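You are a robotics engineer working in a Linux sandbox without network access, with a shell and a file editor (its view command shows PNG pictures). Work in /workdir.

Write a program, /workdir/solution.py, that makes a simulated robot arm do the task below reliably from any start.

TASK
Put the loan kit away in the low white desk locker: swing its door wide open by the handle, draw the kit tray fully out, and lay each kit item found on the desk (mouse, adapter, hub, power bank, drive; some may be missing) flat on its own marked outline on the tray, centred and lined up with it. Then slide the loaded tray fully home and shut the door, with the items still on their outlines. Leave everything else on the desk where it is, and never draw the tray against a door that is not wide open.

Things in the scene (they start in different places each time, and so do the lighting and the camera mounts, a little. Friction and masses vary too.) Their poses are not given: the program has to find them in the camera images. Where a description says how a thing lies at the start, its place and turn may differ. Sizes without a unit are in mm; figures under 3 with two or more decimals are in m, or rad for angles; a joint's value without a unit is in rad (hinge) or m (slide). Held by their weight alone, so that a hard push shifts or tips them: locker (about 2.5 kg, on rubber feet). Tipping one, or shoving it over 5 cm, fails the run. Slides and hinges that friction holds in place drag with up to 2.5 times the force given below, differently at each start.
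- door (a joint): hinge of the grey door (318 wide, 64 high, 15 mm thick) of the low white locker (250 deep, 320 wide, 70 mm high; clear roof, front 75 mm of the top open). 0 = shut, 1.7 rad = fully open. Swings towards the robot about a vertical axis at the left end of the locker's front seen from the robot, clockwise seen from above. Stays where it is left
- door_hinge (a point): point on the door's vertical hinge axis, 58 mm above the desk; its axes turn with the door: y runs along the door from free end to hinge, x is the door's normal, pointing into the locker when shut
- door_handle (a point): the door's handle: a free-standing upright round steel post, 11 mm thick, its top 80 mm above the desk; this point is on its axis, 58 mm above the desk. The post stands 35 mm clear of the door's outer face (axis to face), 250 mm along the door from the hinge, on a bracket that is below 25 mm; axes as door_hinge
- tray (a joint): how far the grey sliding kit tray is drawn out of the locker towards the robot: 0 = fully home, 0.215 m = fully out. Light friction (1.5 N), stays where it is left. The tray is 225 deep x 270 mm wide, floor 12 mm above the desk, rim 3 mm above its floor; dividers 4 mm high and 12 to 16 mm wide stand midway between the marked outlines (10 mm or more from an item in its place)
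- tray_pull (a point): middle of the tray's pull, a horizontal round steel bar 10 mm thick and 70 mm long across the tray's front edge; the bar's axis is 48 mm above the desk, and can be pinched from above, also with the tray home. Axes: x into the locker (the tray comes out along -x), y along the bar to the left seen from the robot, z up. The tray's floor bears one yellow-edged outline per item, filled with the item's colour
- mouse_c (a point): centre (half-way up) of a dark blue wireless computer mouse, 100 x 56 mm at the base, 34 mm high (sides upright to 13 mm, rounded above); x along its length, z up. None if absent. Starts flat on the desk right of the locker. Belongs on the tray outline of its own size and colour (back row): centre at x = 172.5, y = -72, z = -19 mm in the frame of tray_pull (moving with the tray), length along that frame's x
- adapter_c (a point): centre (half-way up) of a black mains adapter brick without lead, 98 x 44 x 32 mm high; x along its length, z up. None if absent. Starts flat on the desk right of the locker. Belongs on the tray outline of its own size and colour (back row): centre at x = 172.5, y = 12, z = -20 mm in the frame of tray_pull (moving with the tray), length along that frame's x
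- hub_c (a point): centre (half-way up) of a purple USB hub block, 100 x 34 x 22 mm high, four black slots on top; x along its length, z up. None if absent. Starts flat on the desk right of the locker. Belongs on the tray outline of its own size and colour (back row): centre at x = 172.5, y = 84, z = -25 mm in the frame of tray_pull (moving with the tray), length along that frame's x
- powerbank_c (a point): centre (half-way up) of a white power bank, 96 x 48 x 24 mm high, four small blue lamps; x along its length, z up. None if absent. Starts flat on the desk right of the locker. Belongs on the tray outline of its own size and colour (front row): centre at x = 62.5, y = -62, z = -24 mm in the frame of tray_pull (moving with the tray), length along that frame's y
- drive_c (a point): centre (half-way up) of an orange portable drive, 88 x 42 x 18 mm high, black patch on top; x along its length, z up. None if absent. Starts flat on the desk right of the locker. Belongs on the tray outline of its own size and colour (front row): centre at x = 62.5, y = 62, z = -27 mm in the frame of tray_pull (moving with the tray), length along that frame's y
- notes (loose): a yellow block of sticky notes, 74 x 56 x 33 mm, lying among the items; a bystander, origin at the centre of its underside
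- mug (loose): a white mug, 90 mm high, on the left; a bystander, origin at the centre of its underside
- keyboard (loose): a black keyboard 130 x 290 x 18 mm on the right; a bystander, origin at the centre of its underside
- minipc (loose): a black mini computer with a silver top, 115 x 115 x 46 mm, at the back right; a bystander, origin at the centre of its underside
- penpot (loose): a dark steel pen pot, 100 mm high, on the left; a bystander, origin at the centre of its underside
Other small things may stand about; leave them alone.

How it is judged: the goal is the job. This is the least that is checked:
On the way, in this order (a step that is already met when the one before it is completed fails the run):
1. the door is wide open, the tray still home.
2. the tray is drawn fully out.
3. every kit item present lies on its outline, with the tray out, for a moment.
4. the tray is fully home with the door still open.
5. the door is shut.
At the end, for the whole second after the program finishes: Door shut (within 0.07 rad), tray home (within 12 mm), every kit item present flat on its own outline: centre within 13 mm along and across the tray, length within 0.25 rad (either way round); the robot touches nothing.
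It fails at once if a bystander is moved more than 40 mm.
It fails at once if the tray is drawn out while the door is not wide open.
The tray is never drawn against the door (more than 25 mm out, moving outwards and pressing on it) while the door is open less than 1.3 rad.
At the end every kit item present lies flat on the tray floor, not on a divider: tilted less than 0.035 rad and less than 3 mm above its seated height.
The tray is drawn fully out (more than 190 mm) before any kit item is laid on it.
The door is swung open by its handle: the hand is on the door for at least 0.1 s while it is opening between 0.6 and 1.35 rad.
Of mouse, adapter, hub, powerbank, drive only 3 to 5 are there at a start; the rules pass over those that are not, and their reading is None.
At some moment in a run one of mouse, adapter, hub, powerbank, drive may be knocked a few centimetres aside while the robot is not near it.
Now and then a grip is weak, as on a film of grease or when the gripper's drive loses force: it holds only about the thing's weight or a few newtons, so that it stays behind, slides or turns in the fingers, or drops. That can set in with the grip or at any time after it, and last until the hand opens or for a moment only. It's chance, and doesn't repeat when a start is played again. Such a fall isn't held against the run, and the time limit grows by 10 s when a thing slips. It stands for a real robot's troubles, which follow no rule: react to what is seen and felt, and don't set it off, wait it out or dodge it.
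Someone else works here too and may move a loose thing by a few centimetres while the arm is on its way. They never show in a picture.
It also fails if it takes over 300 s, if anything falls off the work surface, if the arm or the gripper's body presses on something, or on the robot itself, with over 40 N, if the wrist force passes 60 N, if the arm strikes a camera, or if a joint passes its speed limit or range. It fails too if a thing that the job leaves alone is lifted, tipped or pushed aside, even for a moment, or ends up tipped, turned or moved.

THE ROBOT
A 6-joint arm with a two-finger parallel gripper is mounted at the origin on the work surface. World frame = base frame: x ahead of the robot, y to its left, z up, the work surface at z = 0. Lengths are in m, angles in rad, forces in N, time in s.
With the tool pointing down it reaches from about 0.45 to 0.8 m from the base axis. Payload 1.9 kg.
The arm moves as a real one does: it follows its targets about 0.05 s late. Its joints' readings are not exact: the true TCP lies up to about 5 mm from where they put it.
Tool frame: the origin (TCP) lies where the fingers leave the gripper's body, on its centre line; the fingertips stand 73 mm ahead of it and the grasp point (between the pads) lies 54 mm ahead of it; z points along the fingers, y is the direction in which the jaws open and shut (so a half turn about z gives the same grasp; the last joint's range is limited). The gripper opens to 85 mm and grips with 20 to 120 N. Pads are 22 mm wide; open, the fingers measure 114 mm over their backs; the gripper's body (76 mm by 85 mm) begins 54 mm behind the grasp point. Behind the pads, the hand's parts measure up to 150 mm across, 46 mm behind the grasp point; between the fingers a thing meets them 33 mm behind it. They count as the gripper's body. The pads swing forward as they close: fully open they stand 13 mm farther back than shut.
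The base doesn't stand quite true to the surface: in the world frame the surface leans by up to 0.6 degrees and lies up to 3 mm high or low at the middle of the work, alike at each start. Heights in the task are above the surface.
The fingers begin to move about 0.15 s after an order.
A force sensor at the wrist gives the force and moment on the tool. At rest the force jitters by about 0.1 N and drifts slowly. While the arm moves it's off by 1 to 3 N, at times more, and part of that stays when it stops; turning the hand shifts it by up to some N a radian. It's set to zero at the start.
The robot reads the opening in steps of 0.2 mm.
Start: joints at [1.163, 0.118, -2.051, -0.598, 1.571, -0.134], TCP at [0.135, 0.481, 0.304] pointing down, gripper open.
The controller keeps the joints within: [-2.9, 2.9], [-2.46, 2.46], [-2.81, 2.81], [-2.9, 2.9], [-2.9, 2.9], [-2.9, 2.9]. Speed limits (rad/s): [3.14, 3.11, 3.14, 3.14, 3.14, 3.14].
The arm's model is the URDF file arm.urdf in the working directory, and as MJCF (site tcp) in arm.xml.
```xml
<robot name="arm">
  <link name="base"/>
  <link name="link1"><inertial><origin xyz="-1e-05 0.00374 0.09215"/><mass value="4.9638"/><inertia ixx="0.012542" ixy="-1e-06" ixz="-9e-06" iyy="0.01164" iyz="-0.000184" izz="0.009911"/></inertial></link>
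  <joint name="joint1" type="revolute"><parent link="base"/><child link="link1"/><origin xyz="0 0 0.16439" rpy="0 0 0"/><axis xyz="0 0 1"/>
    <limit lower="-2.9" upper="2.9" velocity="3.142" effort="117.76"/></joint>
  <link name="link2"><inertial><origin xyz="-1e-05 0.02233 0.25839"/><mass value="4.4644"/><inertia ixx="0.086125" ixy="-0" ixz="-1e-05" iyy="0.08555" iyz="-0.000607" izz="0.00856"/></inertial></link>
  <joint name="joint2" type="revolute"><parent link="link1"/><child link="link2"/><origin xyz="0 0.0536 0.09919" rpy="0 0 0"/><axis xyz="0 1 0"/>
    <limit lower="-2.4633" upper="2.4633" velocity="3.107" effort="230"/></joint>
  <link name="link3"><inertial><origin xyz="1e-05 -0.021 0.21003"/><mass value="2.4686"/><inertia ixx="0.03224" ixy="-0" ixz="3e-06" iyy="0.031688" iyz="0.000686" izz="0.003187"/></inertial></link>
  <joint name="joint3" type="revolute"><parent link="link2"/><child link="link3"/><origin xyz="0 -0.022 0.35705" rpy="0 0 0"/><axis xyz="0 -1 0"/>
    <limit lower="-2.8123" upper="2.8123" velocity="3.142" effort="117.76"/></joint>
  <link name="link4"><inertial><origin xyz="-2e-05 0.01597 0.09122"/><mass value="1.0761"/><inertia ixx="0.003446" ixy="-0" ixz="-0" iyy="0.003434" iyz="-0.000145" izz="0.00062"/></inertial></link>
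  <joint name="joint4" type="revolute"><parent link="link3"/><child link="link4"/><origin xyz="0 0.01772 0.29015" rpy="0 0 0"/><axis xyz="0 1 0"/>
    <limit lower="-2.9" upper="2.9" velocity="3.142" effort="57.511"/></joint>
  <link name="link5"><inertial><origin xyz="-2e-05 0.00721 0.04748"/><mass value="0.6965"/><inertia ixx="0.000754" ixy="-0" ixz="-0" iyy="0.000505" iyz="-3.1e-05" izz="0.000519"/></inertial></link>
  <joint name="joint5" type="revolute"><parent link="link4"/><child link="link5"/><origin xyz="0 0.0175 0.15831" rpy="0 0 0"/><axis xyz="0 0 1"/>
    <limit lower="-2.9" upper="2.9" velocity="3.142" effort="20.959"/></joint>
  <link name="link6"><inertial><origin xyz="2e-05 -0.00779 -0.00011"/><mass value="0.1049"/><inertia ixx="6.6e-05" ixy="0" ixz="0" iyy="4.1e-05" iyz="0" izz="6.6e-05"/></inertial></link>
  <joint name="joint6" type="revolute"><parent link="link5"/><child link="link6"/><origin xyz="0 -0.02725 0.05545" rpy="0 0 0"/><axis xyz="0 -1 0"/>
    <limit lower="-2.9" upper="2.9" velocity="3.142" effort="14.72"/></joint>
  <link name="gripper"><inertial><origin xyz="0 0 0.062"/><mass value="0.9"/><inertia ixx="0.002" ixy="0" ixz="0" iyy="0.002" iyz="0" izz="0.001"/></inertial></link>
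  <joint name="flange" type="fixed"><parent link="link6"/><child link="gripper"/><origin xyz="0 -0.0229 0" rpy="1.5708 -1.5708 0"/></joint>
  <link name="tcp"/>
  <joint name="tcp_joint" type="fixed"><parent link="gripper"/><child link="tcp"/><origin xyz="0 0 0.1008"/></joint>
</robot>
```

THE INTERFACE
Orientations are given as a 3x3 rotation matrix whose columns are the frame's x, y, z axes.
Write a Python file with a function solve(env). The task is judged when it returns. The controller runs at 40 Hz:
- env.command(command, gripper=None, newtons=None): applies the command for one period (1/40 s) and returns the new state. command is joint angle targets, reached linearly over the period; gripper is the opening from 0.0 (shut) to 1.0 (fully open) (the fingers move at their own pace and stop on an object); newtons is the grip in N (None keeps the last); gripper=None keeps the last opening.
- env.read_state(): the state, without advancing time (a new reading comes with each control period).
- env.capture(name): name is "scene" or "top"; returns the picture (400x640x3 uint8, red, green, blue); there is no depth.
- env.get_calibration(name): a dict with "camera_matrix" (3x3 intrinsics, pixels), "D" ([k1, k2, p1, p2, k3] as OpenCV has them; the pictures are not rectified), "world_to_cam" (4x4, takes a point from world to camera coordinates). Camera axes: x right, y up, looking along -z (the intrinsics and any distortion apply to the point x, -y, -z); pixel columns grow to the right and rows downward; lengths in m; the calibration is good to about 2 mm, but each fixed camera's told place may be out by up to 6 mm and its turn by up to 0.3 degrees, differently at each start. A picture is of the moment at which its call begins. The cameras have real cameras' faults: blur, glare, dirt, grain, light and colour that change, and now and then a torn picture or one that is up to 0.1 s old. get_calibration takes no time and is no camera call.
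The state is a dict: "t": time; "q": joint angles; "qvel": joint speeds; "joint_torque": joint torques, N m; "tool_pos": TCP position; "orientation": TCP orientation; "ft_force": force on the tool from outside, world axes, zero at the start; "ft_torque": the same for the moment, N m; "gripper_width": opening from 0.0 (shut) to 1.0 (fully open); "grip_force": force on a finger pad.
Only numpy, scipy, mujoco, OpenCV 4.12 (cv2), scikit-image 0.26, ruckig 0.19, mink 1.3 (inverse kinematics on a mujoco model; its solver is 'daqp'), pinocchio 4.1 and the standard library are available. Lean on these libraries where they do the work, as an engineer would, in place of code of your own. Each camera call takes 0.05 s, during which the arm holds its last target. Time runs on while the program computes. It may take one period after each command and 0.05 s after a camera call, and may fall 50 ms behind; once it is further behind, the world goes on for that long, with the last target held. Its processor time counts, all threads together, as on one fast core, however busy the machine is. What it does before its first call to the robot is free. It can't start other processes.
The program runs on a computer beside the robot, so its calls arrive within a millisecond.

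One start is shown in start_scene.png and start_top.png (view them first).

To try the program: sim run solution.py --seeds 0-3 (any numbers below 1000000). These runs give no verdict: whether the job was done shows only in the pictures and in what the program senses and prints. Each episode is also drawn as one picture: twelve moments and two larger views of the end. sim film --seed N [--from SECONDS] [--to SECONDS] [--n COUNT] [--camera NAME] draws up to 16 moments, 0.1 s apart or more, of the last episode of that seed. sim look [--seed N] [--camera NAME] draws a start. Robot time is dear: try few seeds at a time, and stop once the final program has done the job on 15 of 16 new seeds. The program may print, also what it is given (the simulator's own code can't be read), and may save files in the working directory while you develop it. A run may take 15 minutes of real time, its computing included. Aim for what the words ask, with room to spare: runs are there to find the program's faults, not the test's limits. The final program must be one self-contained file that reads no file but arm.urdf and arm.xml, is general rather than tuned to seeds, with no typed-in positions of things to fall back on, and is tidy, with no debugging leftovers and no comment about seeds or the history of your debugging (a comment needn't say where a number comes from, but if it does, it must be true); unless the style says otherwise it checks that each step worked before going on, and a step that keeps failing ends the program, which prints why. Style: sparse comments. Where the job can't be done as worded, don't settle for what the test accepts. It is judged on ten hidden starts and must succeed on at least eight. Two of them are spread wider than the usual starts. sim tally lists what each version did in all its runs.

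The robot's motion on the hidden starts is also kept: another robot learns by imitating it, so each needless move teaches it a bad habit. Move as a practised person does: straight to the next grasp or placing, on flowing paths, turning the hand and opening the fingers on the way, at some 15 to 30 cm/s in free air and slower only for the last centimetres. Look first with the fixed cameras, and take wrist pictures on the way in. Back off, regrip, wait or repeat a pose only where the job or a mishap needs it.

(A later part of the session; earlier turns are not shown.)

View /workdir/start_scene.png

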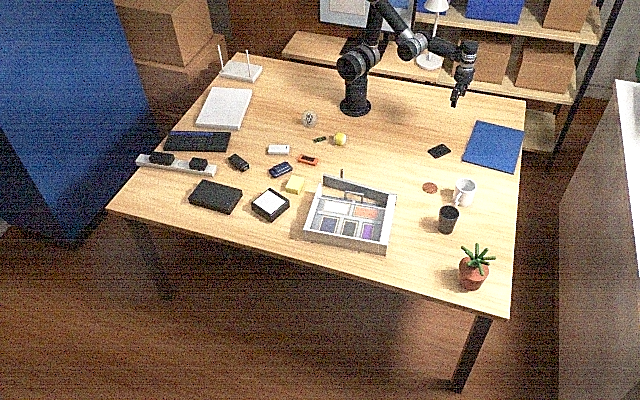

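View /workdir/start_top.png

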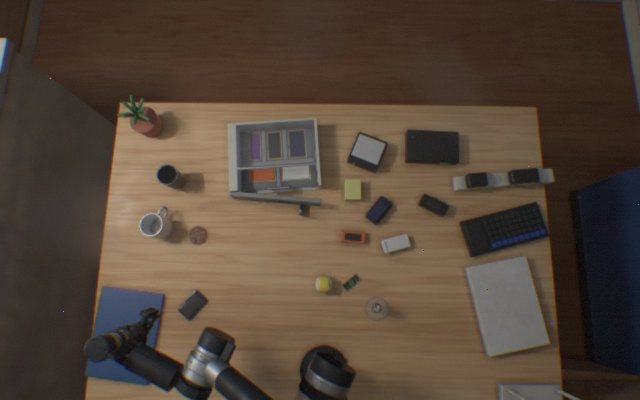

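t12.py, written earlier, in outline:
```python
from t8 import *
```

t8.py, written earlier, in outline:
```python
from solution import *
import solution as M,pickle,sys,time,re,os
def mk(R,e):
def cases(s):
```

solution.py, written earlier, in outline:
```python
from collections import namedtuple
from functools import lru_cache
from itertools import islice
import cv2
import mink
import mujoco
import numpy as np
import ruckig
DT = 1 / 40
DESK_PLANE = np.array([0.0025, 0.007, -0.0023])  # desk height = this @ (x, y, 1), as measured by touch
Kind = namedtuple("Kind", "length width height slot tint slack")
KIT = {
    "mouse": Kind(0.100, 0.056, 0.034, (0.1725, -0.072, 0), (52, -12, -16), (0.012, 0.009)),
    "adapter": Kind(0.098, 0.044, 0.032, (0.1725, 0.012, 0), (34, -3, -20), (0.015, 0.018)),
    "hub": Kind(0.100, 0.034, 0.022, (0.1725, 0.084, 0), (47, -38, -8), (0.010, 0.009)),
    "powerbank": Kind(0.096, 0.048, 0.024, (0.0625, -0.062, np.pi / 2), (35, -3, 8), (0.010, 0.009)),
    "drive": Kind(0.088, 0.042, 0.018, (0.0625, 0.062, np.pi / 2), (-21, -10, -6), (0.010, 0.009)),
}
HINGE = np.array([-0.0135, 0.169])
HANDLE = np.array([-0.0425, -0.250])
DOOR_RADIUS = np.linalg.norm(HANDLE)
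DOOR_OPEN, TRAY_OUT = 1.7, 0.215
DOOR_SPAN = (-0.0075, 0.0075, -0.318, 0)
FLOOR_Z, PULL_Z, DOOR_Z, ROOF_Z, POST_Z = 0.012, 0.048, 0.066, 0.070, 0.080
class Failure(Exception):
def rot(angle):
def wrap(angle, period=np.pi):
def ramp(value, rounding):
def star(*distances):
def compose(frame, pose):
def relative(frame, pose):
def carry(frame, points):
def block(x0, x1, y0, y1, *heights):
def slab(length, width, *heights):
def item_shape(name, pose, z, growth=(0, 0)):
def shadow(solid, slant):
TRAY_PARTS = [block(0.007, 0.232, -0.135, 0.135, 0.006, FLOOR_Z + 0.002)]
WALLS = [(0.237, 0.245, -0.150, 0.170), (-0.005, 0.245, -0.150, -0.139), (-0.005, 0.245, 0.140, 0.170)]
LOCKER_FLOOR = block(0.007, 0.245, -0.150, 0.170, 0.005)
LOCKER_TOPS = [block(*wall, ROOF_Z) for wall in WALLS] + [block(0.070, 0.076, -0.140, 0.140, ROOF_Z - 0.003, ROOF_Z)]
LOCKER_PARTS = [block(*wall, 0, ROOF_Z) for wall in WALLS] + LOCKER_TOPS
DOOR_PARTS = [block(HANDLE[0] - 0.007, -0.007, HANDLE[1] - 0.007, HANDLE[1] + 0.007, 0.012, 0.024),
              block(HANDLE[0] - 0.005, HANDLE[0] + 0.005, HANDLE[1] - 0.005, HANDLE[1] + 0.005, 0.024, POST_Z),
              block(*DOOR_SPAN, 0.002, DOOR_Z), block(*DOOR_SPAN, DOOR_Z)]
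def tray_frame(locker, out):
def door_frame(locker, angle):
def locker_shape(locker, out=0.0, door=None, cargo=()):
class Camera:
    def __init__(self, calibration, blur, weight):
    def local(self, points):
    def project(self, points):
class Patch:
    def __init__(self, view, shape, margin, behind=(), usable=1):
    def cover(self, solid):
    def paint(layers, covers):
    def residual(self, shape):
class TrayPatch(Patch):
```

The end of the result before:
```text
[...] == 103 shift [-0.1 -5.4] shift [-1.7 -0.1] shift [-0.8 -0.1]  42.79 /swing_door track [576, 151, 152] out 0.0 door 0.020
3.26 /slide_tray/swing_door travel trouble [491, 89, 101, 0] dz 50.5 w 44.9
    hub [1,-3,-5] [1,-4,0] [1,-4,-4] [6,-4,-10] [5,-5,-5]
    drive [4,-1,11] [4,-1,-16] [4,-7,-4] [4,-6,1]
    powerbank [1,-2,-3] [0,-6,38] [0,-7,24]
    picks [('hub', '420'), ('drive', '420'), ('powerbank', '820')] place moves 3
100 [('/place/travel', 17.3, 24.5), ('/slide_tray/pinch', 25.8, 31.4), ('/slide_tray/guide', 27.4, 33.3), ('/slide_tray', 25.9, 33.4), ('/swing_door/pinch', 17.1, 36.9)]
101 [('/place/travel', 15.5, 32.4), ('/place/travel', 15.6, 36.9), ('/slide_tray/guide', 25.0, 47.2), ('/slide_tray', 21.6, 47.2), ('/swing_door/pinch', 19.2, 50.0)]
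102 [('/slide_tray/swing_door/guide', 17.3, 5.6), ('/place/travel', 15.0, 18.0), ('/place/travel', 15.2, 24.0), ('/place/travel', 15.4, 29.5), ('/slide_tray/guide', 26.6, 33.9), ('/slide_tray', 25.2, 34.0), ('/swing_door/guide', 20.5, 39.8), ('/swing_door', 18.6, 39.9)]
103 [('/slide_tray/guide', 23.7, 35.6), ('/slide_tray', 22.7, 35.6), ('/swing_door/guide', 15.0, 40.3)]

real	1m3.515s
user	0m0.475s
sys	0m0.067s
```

```bash
cd /workdir && cat vw2.py; grep -E "check_tray near adapter" data/r101.txt data/r102.txt data/r13.txt; python3 vw2.py 101:40 101:44.8 102:26.6 102:31.5
```

View /workdir/pics/a.png

```text
from solution import *
import pickle,sys
cols=[]
for a in sys.argv[1:]:
    s,t=a.split(':');t=float(t);R=pickle.load(open(f'data/r{s}.pkl','rb'))
    col=[]
    for n in('top','scene'):
        e=min((e for e in R['I'] if e['n']==n and e['sc']),key=lambda e:abs(e['t']-t));c=Camera(R['cal'][n],1,1);c.shift=e['shift']
        S=Scene.__new__(Scene);S.__dict__.update(e['sc'])
        o=c.project(carry(S.tray,[.12,0,.02])).round().astype(int)-46;k=4
        im=cv2.resize(e['im'][o[1]:o[1]+92,o[0]:o[0]+92],None,fx=k,fy=k,interpolation=cv2.INTER_CUBIC)
        cv2.putText(im,'%s %.1f'%(s,e['t']),(5,20),0,.6,(255,0,0),2);col.append(im)
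    cols.append(np.vstack(col))
while len(cols)%5: cols.append(cols[0]*0)
cv2.imwrite('pics/a.png',np.vstack([np.hstack(cols[i:i+5]) for i in range(0,len(cols),5)])[...,::-1])
data/r101.txt:34.96 /pick/check_tray near adapter 2 0 slot[-12, -16, -134]
data/r101.txt:40.25 /pick/check_tray near adapter 2 0 slot[-11, -14, -126]
data/r101.txt:44.88 /slide_tray/check_tray near adapter 2 0 slot[-11, -13, -88]
data/r101.txt:50.23 /swing_door/check_tray near adapter 2 0 slot[-8, -15, -118]
data/r101.txt:53.66 /check_tray near adapter 2 0 slot[-7, -13, -73]
data/r102.txt:27.06 /pick/check_tray near adapter 2 0 slot[1, -11, -67]
data/r102.txt:31.97 /slide_tray/check_tray near adapter 2 0 slot[2, -8, -38]
data/r102.txt:36.81 /swing_door/check_tray near adapter 2 0 slot[5, -12, -143]
data/r102.txt:40.09 /check_tray near adapter 2 0 slot[2, -10, -81]
data/r13.txt:33.39 /pick/check_tray near adapter 2 0 slot[4, 0, 16]
data/r13.txt:37.50 /slide_tray/check_tray near adapter 2 0 slot[5, 1, 22]
data/r13.txt:42.58 /swing_door/check_tray near adapter 2 0 slot[0, -18, -38]
data/r13.txt:45.98 /check_tray near adapter 2 0 slot[14, 2, 92]
```

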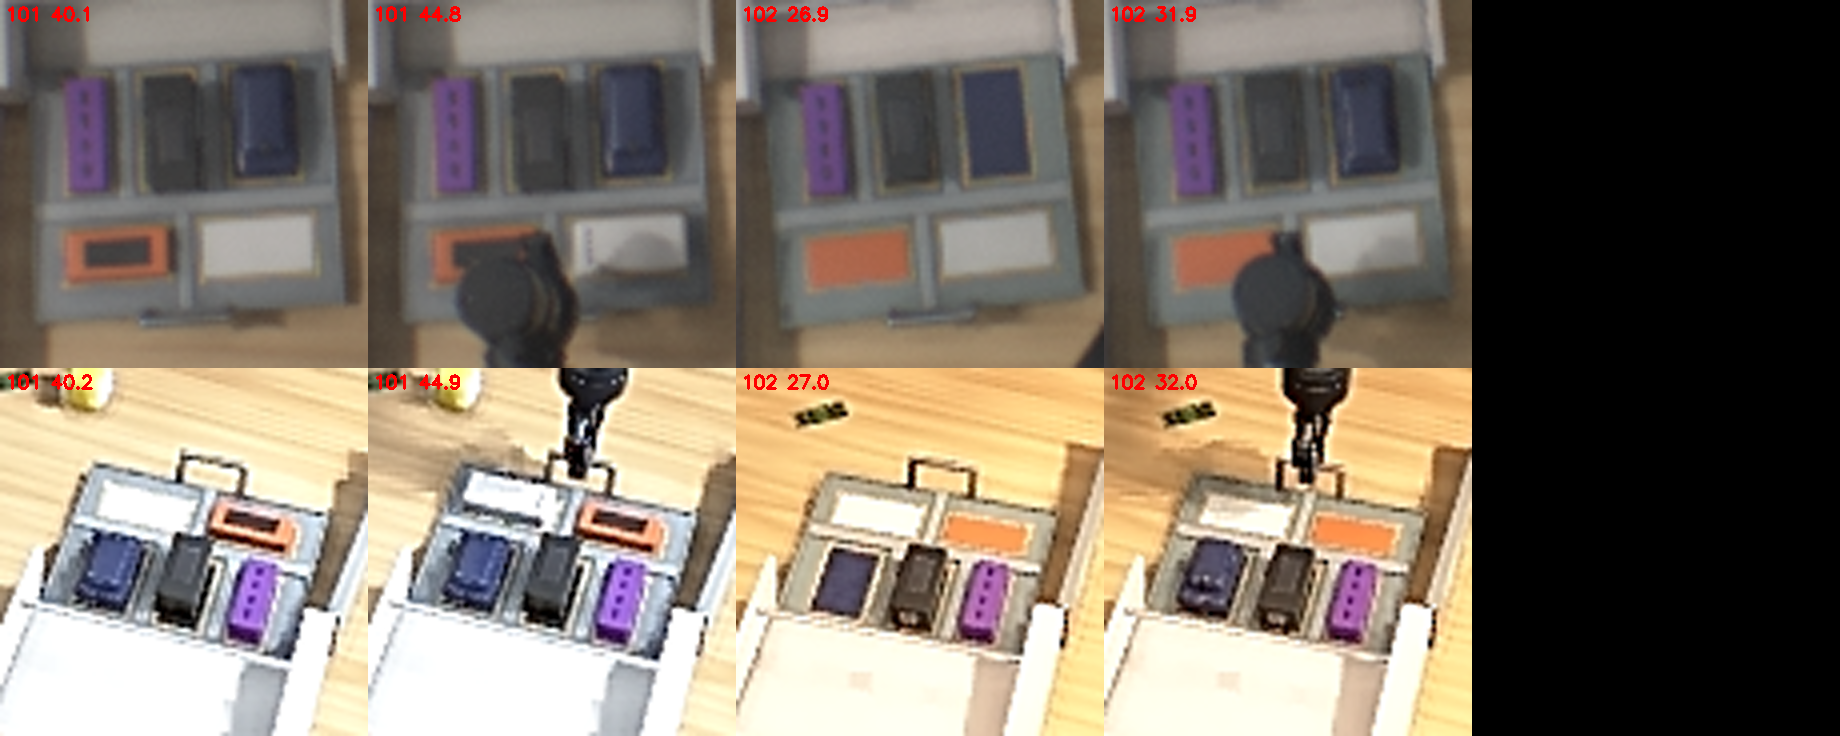

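```bash
cd /workdir && export OPENBLAS_NUM_THREADS=1; cat > t15.py <<'E'
from t12 import *
import copy
C=[]
for s in sys.argv[1:]:
  try:
    for t,tag,v,S,l,l2 in cases2(s):
        on=[n for n in S.items if S.support(S.items[n])>0]
        if on and ('pick' in tag or 'door' in tag or tag.startswith('/slide_tray') and S.stage=='out') and 'place' not in tag and not(S.stage=='out' and 'out' not in S.blanks):
            for n in on: S.items[n]=S.slot(n)
            for n in on:
                sh=[S.shaded(o,p,S.support(p))[0] for o,p in S.items.items() if o!=n]
                P=[TrayPatch(a,b,u,item_shape(n,S.slot(n),FLOOR_Z),sh,c) for a,b,u,c in S.comparisons(v,n)]
                C.append((s,t,S.stage,n,S.slot(n),S.slant,P))
  except Exception as e: print(s,repr(e))
pickle.dump(C,open('data/tray.pkl','wb'));print(len(C))
E
python3 t15.py 1 2 3 4 5 6 7 8 9 10 11 12 13 100 101 102 103
cat > t16.py <<'E'
from solution import *
import pickle,sys,os
from multiprocessing import Pool
C=pickle.load(open('data/tray.pkl','rb'))
def res(self,shape):
    o=self.o
    shade,*parts=[self.cover(s) for s in shape] or [self.shade]
    layers=self.paint(self.ground,[np.maximum(shade,self.shade)]+parts).astype(float)
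    body,count=len(self.ground)+1,len(self.colours)
    sc=np.array([1,1,o['b']])
    target=self.colours-self.blank*(1-layers[body:].sum(0)-o['k']*layers[body-1])[:,None]
    if parts:
        layers=np.column_stack([layers,o['p']*np.eye(len(layers))[body]]);target=np.vstack([target,o['p']*self.colour])
    e=unexplained(layers,target*sc)
    e[:count]/=(1+np.square(e[:count]).sum(1,keepdims=True)/o['r'])**.25
    return (1 if self.camera.weight==1 else o['w'])*e.ravel()
TrayPatch.residual=res
def one(a):
    i,o=a;s,t,st,n,slot,sl,P=C[i]
    for p in P:p.o=o
    def build(p):
        sh=item_shape(n,p,FLOOR_Z,(o['g'],o['g']))
        if o['top'] and n=='adapter': sh.append(carry(p,slab(.094,.040,FLOOR_Z+.031)))
        return [shadow(sh[0],sl*o['s'])]+sh
    starts=[compose(slot,x) for x in star(.012,.026)]
    p=fit(P,build,min(starts,key=lambda x:cost(P,build(x))),[.001,.001,.02],2)
    c=cost(P,build(p));q=fit(P,build,slot,[.001,.001,.02],15)
    return np.append(relative(slot,p)*1000,100*(cost(P,build(q))/c-1))
D=dict(b=1,k=0,p=8,r=150,w=.6,g=-.003,top=0,s=1)
name=os.environ.get('N','adapter')
idx=[i for i,c in enumerate(C) if c[3]==name]
with Pool(os.cpu_count()) as pool:
  for a in sys.argv[1:]:
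    o={**D,**eval(f'dict({a})')};R=np.array(pool.map(one,[(i,o) for i in idx]))
    ok=np.array([C[i][0]!='101' for i in idx]);out=np.array([C[i][2]=='out' for i in idx])
    print(a,'| out',R[ok&out].std(0).round(1),np.abs(R[ok&out]).max(0).round(),'home',R[ok&~out].std(0).round(1),np.abs(R[ok&~out]).max(0).round(),'101',R[~ok&out].mean(0).round())
    if os.environ.get('V'):
        for s in dict.fromkeys(C[i][0] for i in idx): print(s,[C[i][5].round(1) for i in idx if C[i][0]==s][0],*[C[i][2][1]+str(r.round().astype(int).tolist()).replace(' ','') for i,r in zip(idx,R) if C[i][0]==s])
E
V=1 python3 t16.py k=0; python3 t16.py k=.3 k=.6 b=.5 b=2 b=3 p=30 p=2 r=50 r=600 w=.3 w=1 g=0 top=1 s=.8 s=1.2
```

```text
334
k=0 | out [ 5.2  6.5 31.8 11.5] [14. 21. 86. 56.] home [ 7.1  6.3 45.7  8.3] [ 15.  20. 102.  31.] 101 [ -10.  -19. -222.   50.]
1 [-1.3 -0.5] u[-2,6,-13,7] u[-2,6,-7,8] u[-2,6,-7,7] u[0,6,3,6] u[-3,6,-1,7] u[-5,5,27,9] u[-4,6,4,9] h[-10,6,-28,28]
4 [-0.2 -1.4] u[10,1,16,13] u[9,1,17,13] u[10,1,27,14] u[10,0,11,14] h[12,-5,44,28]
5 [-0.7 -1.2] u[5,1,41,4] u[5,0,49,5] h[8,-6,60,22]
6 [ 0.7 -1.2] u[3,0,20,1] h[1,0,-3,0]
7 [-0.2 -1.4] u[6,-8,-4,4] u[14,4,-51,56] u[10,3,35,9] h[15,2,61,31]
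9 [-0.7 -1.2] u[5,1,-21,2] u[4,-3,23,2] u[5,0,-36,3] p[14,-2,15,19] p[14,-2,20,19] u[8,-1,-43,6] u[4,-1,-43,2] u[3,-1,-51,2] h[10,-4,0,14] h[11,-3,-15,15]
11 [-0.2 -1.4] u[1,-7,6,3] u[-1,-7,-41,5] u[2,-6,18,7] h[6,-7,-46,25] h[6,-7,-55,26]
12 [-1.1 -0.9] u[-5,1,5,5] u[-3,2,-20,3] u[-5,1,-4,5] h[-4,0,-48,7] h[-5,0,-36,7]
13 [ 0.7 -0.6] u[-2,-8,86,11] u[-3,-7,53,7] h[0,-12,12,18] h[-1,-9,53,16]
101 [-0.7 -0.6] u[-10,-18,-184,44] u[-10,-21,-234,54] u[-11,-19,-248,53] h[-6,-19,-201,66] h[-6,-24,-88,50]
102 [0.9 0. ] u[2,-19,-27,36] u[1,-21,-26,38] h[4,-20,-60,26] h[2,-15,-102,21]
k=.3 | out [ 4.8  6.8 36.  10.9] [13. 21. 92. 53.] home [ 7.   6.  67.2 10.8] [ 15.  16. 175.  43.] 101 [  -9.  -18. -232.   46.]
k=.6 | out [ 4.4  7.  34.5  9.8] [13. 21. 97. 45.] home [ 6.9  6.5 61.9 13. ] [ 16.  16. 164.  54.] 101 [  -9.  -17. -241.   42.]
b=.5 | out [ 5.8  5.4 32.1  7.3] [13. 15. 66. 35.] home [ 7.8  4.6 43.8 11.6] [ 13.  13. 128.  42.] 101 [ -11.  -16. -196.   57.]
b=2 | out [ 4.9  6.9 36.6 11. ] [ 14.  21. 106.  59.] home [ 6.8  6.7 57.5  8.1] [ 15.  21. 135.  33.] 101 [  -9.  -20. -188.   35.]
b=3 | out [ 4.8  7.  36.8  8.1] [ 14.  21. 101.  43.] home [ 6.6  6.7 44.2  7.3] [16. 21. 84. 30.] 101 [  -8.  -20. -160.   24.]
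p=30 | out [ 4.9  6.7 31.1 11.2] [14. 22. 80. 55.] home [ 7.1  6.3 42.4  7.9] [14. 20. 94. 30.] 101 [ -10.  -18. -211.   47.]
p=2 | out [ 5.3  6.5 34.8 11.9] [14. 22. 88. 57.] home [ 7.3  7.  56.2  9.3] [ 15.  21. 164.  36.] 101 [ -10.  -19. -228.   51.]
r=50 | out [ 5.2  6.5 31.6 11.4] [14. 21. 82. 51.] home [ 7.1  6.4 41.6  8.5] [15. 21. 85. 30.] 101 [ -10.  -20. -178.   48.]
r=600 | out [ 5.2  6.1 34.7 10.8] [13. 21. 77. 60.] home [ 7.3  5.5 62.1  8. ] [ 15.  16. 156.  31.] 101 [ -10.  -18. -238.   49.]
w=.3 | out [ 5.2  7.4 44.6 23.3] [ 14.  25. 124. 118.] home [ 7.3  7.8 45.  14. ] [ 16.  24. 107.  57.] 101 [ -10.  -23. -164.   64.]
w=1 | out [ 5.9  5.4 46.3  5.2] [ 13.  14. 120.  27.] home [ 6.6  5.  69.6  6. ] [ 14.  13. 186.  24.] 101 [ -11.  -17. -221.   38.]
g=0 | out [ 5.1  6.4 34.5  9.1] [12. 20. 81. 43.] home [ 7.4  6.2 67.5 10.8] [ 15.  15. 172.  37.] 101 [ -10.  -18. -209.   48.]
top=1 | out [ 5.1  5.9 36.1 11.4] [14. 22. 98. 65.] home [ 7.7  5.1 64.7 11.2] [ 14.  14. 161.  43.] 101 [ -10.  -18. -237.   54.]
s=.8 | out [ 5.3  6.3 26.7  8.9] [11. 21. 82. 37.] home [ 6.   6.  40.5  9.1] [ 14.  20. 106.  38.] 101 [ -10.  -20. -229.   55.]
s=1.2 | out [ 5.7  7.  31.8  8.2] [15. 21. 68. 37.] home [ 8.3  6.8 39.7  9.3] [ 17.  20. 103.  30.] 101 [ -10.  -17. -209.   44.]
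```

```bash
cd /workdir && export OPENBLAS_NUM_THREADS=1; cat > t17.py <<'E'
from t8 import *
ims=[]
for s in sys.argv[1:]:
    R=pickle.load(open(f'data/r{s}.pkl','rb'));I=R['I'];first=[e for e in I if e['sc']][:2]
    for e in I[:6]: e['sc']=first[0]['sc'];e['shift']=[f for f in I if f['sc'] and f['n']==e['n']][0]['shift']
    S=Scene.__new__(Scene);S.__dict__.update(I[0]['sc']);v=mk(R,I[0]);S.find_slant(v);old=S.slant
    shapes=[item_shape(n,p,0) for n,p in S.items.items()]
    P=[Patch(v,sh,14,S.shapes(m for m in S.items if m!=n)) for n,sh in zip(S.items,shapes)]
    def dark(sl):
        t=0
        for p,sh in zip(P,shapes):
            b=p.colours[:,2];desk=(np.abs(p.colours[:,0])<14)&(np.abs(p.colours[:,1])<10)
            t+=(p.cover(shadow(sh[0],sl))*(1-p.cover(sh[0]))*desk)@np.clip(b-np.percentile(b[desk],70)+1.8,-1,1)
        return t
    sl=min([l*rot(t)[:,0] for l in(.3,.5,.7,.9,1.1,1.4) for t in np.arange(0,6.28,.2)],key=dark)
    print(s,old.round(2),sl.round(2))
    o=v.camera.project(np.array([.5,-.17,0])).astype(int)-(90,70);im=cv2.resize(I[0]['im'][o[1]:o[1]+140,o[0]:o[0]+180],None,fx=2.5,fy=2.5)
    for sh in shapes:
        for q,c in((old,(255,0,0)),(sl,(0,255,0))): cv2.polylines(im,[((cv2.convexHull(v.camera.project(shadow(sh[0],q)))-o+.3)*2.5).astype(np.int32)],True,c,1)
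    ims.append(im)
cv2.imwrite('pics/a.png',np.vstack([np.hstack(ims[i:i+4]) for i in range(0,len(ims),4)])[...,::-1])
E
python3 t17.py 1 4 5 6 7 9 11 12 13 100 101 102
```

View /workdir/pics/a.png

```text
1 [-0.38  0.32] [-1.35 -0.36]
4 [ 0.24 -1.38] [ 0.12 -1.39]
5 [-0.7  -1.21] [-0.92 -1.06]
6 [-0.45 -0.78] [ 0.89 -1.08]
7 [ 0.24 -1.38] [ 0.12 -1.39]
9 [-0.24 -1.38] [-0.43 -1.33]
11 [-0.24 -1.38] [-0.16 -1.39]
12 [-1.07 -0.9 ] [-1.11 -0.86]
13 [-0.7  -1.21] [-0.69 -1.22]
100 [-0.16 -0.89] [ 0.4  -1.34]
101 [-0.24 -1.38] [ 0.12 -1.39]
102 [ 0.24 -1.38] [ 0.4  -1.34]
```

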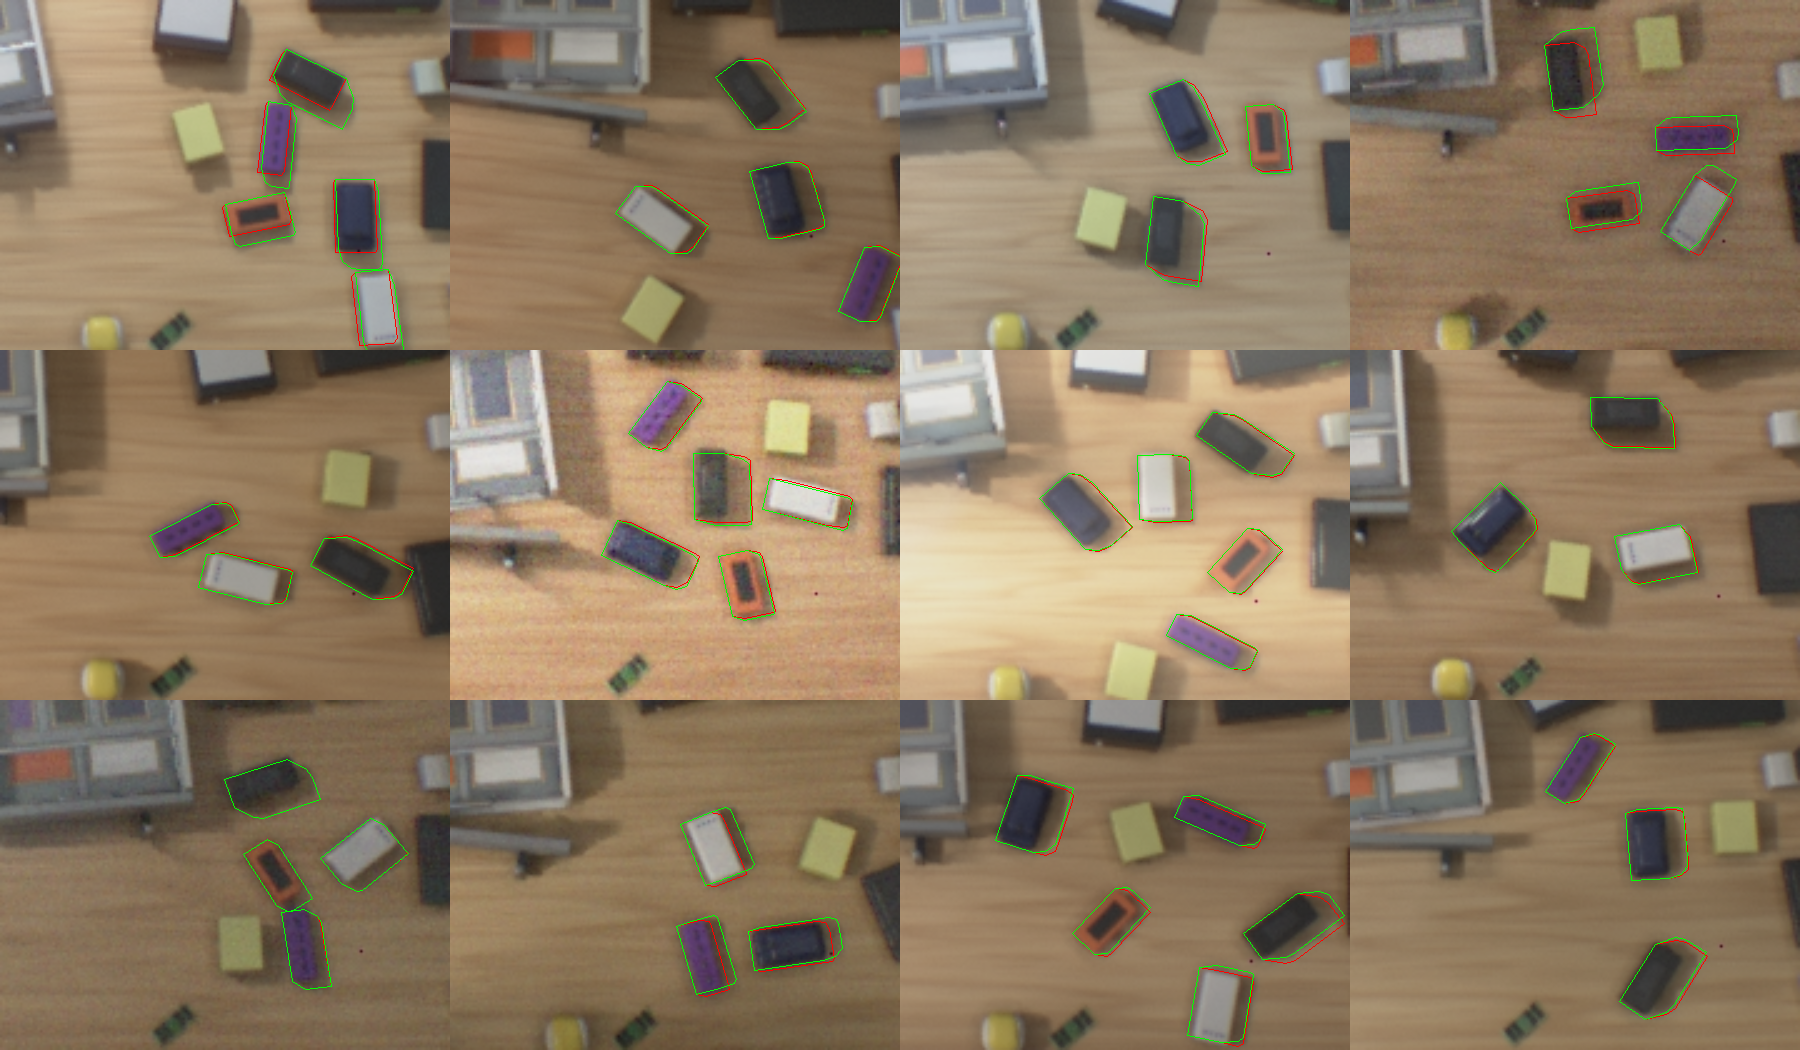

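```bash
cd /workdir && export OPENBLAS_NUM_THREADS=1; python3 t17.py 1 2 3 4 5 6 7 8 9 10 11 12 13 100 101 102 103 103 103 103 > sl.txt; python3 - <<'E'
s=open('t16.py').read()
s=s.replace("def res(","import re\nSL={l.split()[0]:np.array(re.findall(r'\\[(.*?)\\]',l)[1].split(),float) for l in open('sl.txt')}\ndef res(")
s=s.replace("shade,*parts=[self.cover(s) for s in shape] or [self.shade]","cv=[self.cover(s) for s in shape];m=len(o['s']);shade,more,parts=cv[0],cv[1:m],cv[m:]")
s=s.replace("self.shade)]+parts","self.shade)]+more+parts").replace("len(self.ground)+1,","len(self.ground)+m,").replace("o['k']*layers[body-1]","o['k']*layers[body-m:body].sum(0)")
s=s.replace("[shadow(sh[0],sl*o['s'])]","[shadow(sh[0],SL[s]*f) for f in o['s']]").replace("top=0,s=1","top=0,s=[1]")
open('t16.py','w').write(s)
E
V=1 python3 t16.py k=0 's=[1,.5]'; python3 t16.py 's=[.7]' 's=[.5]' 's=[.8,.4]' 's=[1,.66,.33]' 's=[1,.5],w=1' 's=[1,.5],k=.4' 's=[1,.5],w=1,k=.4' 's=[1,.5],b=2' 's=[1,.5],top=1' 's=[.7],w=1,k=.4,top=1'
```

```text
k=0 | out [ 3.8  5.  25.9  6. ] [ 9. 13. 85. 35.] home [ 5.9  5.7 49.2  8.6] [14. 21. 94. 34.] 101 [-10.  -9. -21.  24.]
1 [-1.3 -0.5] u[-1,5,-8,6] u[-1,6,-3,7] u[-1,5,-4,6] u[1,6,7,5] u[-1,6,0,6] u[-4,5,24,8] u[-2,6,8,7] h[-9,5,-29,23]
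4 [-0.2 -1.4] u[7,1,3,6] u[7,0,-8,7] u[8,0,6,8] u[8,0,-17,8] h[8,-5,53,18]
5 [-0.7 -1.2] u[7,0,20,8] u[7,0,14,8] h[12,-6,44,34]
6 [ 0.7 -1.2] u[1,-1,25,0] h[-2,0,9,1]
7 [-0.2 -1.4] u[4,-12,-18,5] u[9,4,-85,35] u[8,4,52,7] h[11,2,93,20]
9 [-0.7 -1.2] u[2,2,1,0] u[1,-2,43,1] u[2,-1,2,1] p[8,-4,-3,10] p[8,-3,20,11] u[5,-1,-14,3] u[1,-1,-1,0] u[0,-1,-13,0] h[6,-4,21,6] h[5,-4,13,5]
11 [-0.2 -1.4] u[1,-7,0,3] u[-2,-7,-39,5] u[2,-6,17,6] h[5,-7,-42,22] h[6,-8,-54,23]
12 [-1.1 -0.9] u[-3,1,4,3] u[-2,2,-20,2] u[-4,1,-6,3] h[-3,0,-50,6] h[-4,-1,-41,6]
13 [ 0.7 -0.6] u[3,-9,3,-2] u[5,1,17,3] h[1,-21,-21,19] h[14,3,53,15]
101 [-0.7 -0.6] u[-11,-12,-78,26] u[-10,-7,7,22] u[-10,-7,9,24] h[-8,-11,-38,41] h[-6,-7,43,22]
102 [0.9 0. ] u[1,-13,-70,10] u[1,-5,-1,4] h[4,-7,-94,8] h[3,-8,-75,7]
s=[1,.5] | out [ 3.9  3.4 17.9  3.1] [ 8.  6. 75. 15.] home [ 4.7  7.2 46.1  9.9] [ 11.  25. 149.  29.] 101 [-9. -6.  5. 20.]
1 [-1.3 -0.5] u[-3,5,2,5] u[-3,5,10,6] u[-3,5,4,6] u[3,6,21,5] u[0,6,9,6] u[-4,5,36,7] u[-2,6,15,7] h[-8,5,-33,26]
4 [-0.2 -1.4] u[7,1,18,6] u[7,1,12,7] u[8,1,21,8] u[8,1,8,8] h[9,1,149,21]
5 [-0.7 -1.2] u[5,-2,24,6] u[5,-2,21,6] h[9,-8,33,29]
6 [ 0.7 -1.2] u[1,-1,23,0] h[-2,0,8,1]
7 [-0.2 -1.4] u[4,-1,10,3] u[6,-6,15,15] u[8,6,28,5] h[11,11,-1,28]
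9 [-0.7 -1.2] u[1,0,-9,0] u[1,-1,32,1] u[2,0,-1,0] p[8,-3,1,9] p[8,0,10,10] u[5,0,-15,2] u[1,-1,-8,0] u[0,0,-14,0] h[5,-4,8,6] h[5,-4,9,6]
11 [-0.2 -1.4] u[1,-3,38,2] u[-2,-5,-16,3] u[2,-2,75,4] h[6,-7,-48,28] h[6,-7,-49,25]
12 [-1.1 -0.9] u[-5,0,12,6] u[-4,0,-7,4] u[-6,0,6,6] h[0,0,-50,3] h[-1,0,-40,3]
13 [ 0.7 -0.6] u[2,-6,5,4] u[3,0,3,2] h[2,-25,-6,18] h[6,-10,-31,17]
101 [-0.7 -0.6] u[-10,-8,-2,21] u[-9,-5,9,18] u[-9,-5,9,20] h[-7,-8,10,27] h[-5,-5,41,14]
102 [0.9 0. ] u[1,-4,15,3] u[1,-3,29,2] h[5,-6,-40,7] h[4,-6,-25,6]
s=[.7] | out [ 5.   4.1 23.5  5.8] [  8.   8. 102.  34.] home [ 5.2  3.3 35.2 11.4] [11. 10. 72. 45.] 101 [-10.  -6.  13.  22.]
s=[.5] | out [ 6.8  6.  25.   7.8] [15. 13. 67. 47.] home [ 5.5  5.  36.3 15. ] [ 11.  15. 120.  54.] 101 [-10. -11. -37.  37.]
s=[.8,.4] | out [ 4.2  3.2 23.4  3.9] [ 8.  6. 81. 20.] home [ 5.4  3.7 36.2 10.7] [ 12.   8. 102.  35.] 101 [-9. -4. 20. 17.]
s=[1,.66,.33] | out [ 3.8  3.7 22.3  3.7] [ 8. 10. 71. 17.] home [ 4.9  8.7 37.  12.7] [ 11.  22. 114.  48.] 101 [-9. -4. 17. 16.]
s=[1,.5],w=1 | out [ 4.6  3.2 22.   2.4] [ 8.  7. 75. 11.] home [ 4.8  4.2 45.2  7.3] [ 10.  12. 138.  26.] 101 [-10.  -6.  36.  11.]
s=[1,.5],k=.4 | out [ 3.4  3.5 15.   3.8] [ 8.  6. 56. 19.] home [ 4.9  4.  52.4 13.6] [ 13.   9. 179.  54.] 101 [-9. -6.  8. 19.]
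s=[1,.5],w=1,k=.4 | out [ 4.2  3.3 26.7  2.3] [ 8.  7. 75. 11.] home [ 3.8  4.  55.2  9.5] [ 12.   9. 172.  38.] 101 [-10.  -6.  28.  11.]
s=[1,.5],b=2 | out [ 4.   3.1 22.8  2.3] [ 8.  6. 81. 14.] home [ 4.5  7.6 33.8  8.4] [11. 24. 90. 30.] 101 [-9. -4. 20.  5.]
s=[1,.5],top=1 | out [ 4.1  3.2 17.8  4.2] [ 8.  6. 65. 23.] home [ 4.5  5.1 49.  13.2] [ 12.  10. 159.  41.] 101 [-9. -6.  9. 22.]
s=[.7],w=1,k=.4,top=1 | out [ 4.6  3.8 26.   4. ] [ 8.  7. 75. 23.] home [ 5.5  3.4 40.6 13.9] [11. 10. 89. 58.] 101 [-10.  -5.  40.  11.]
```

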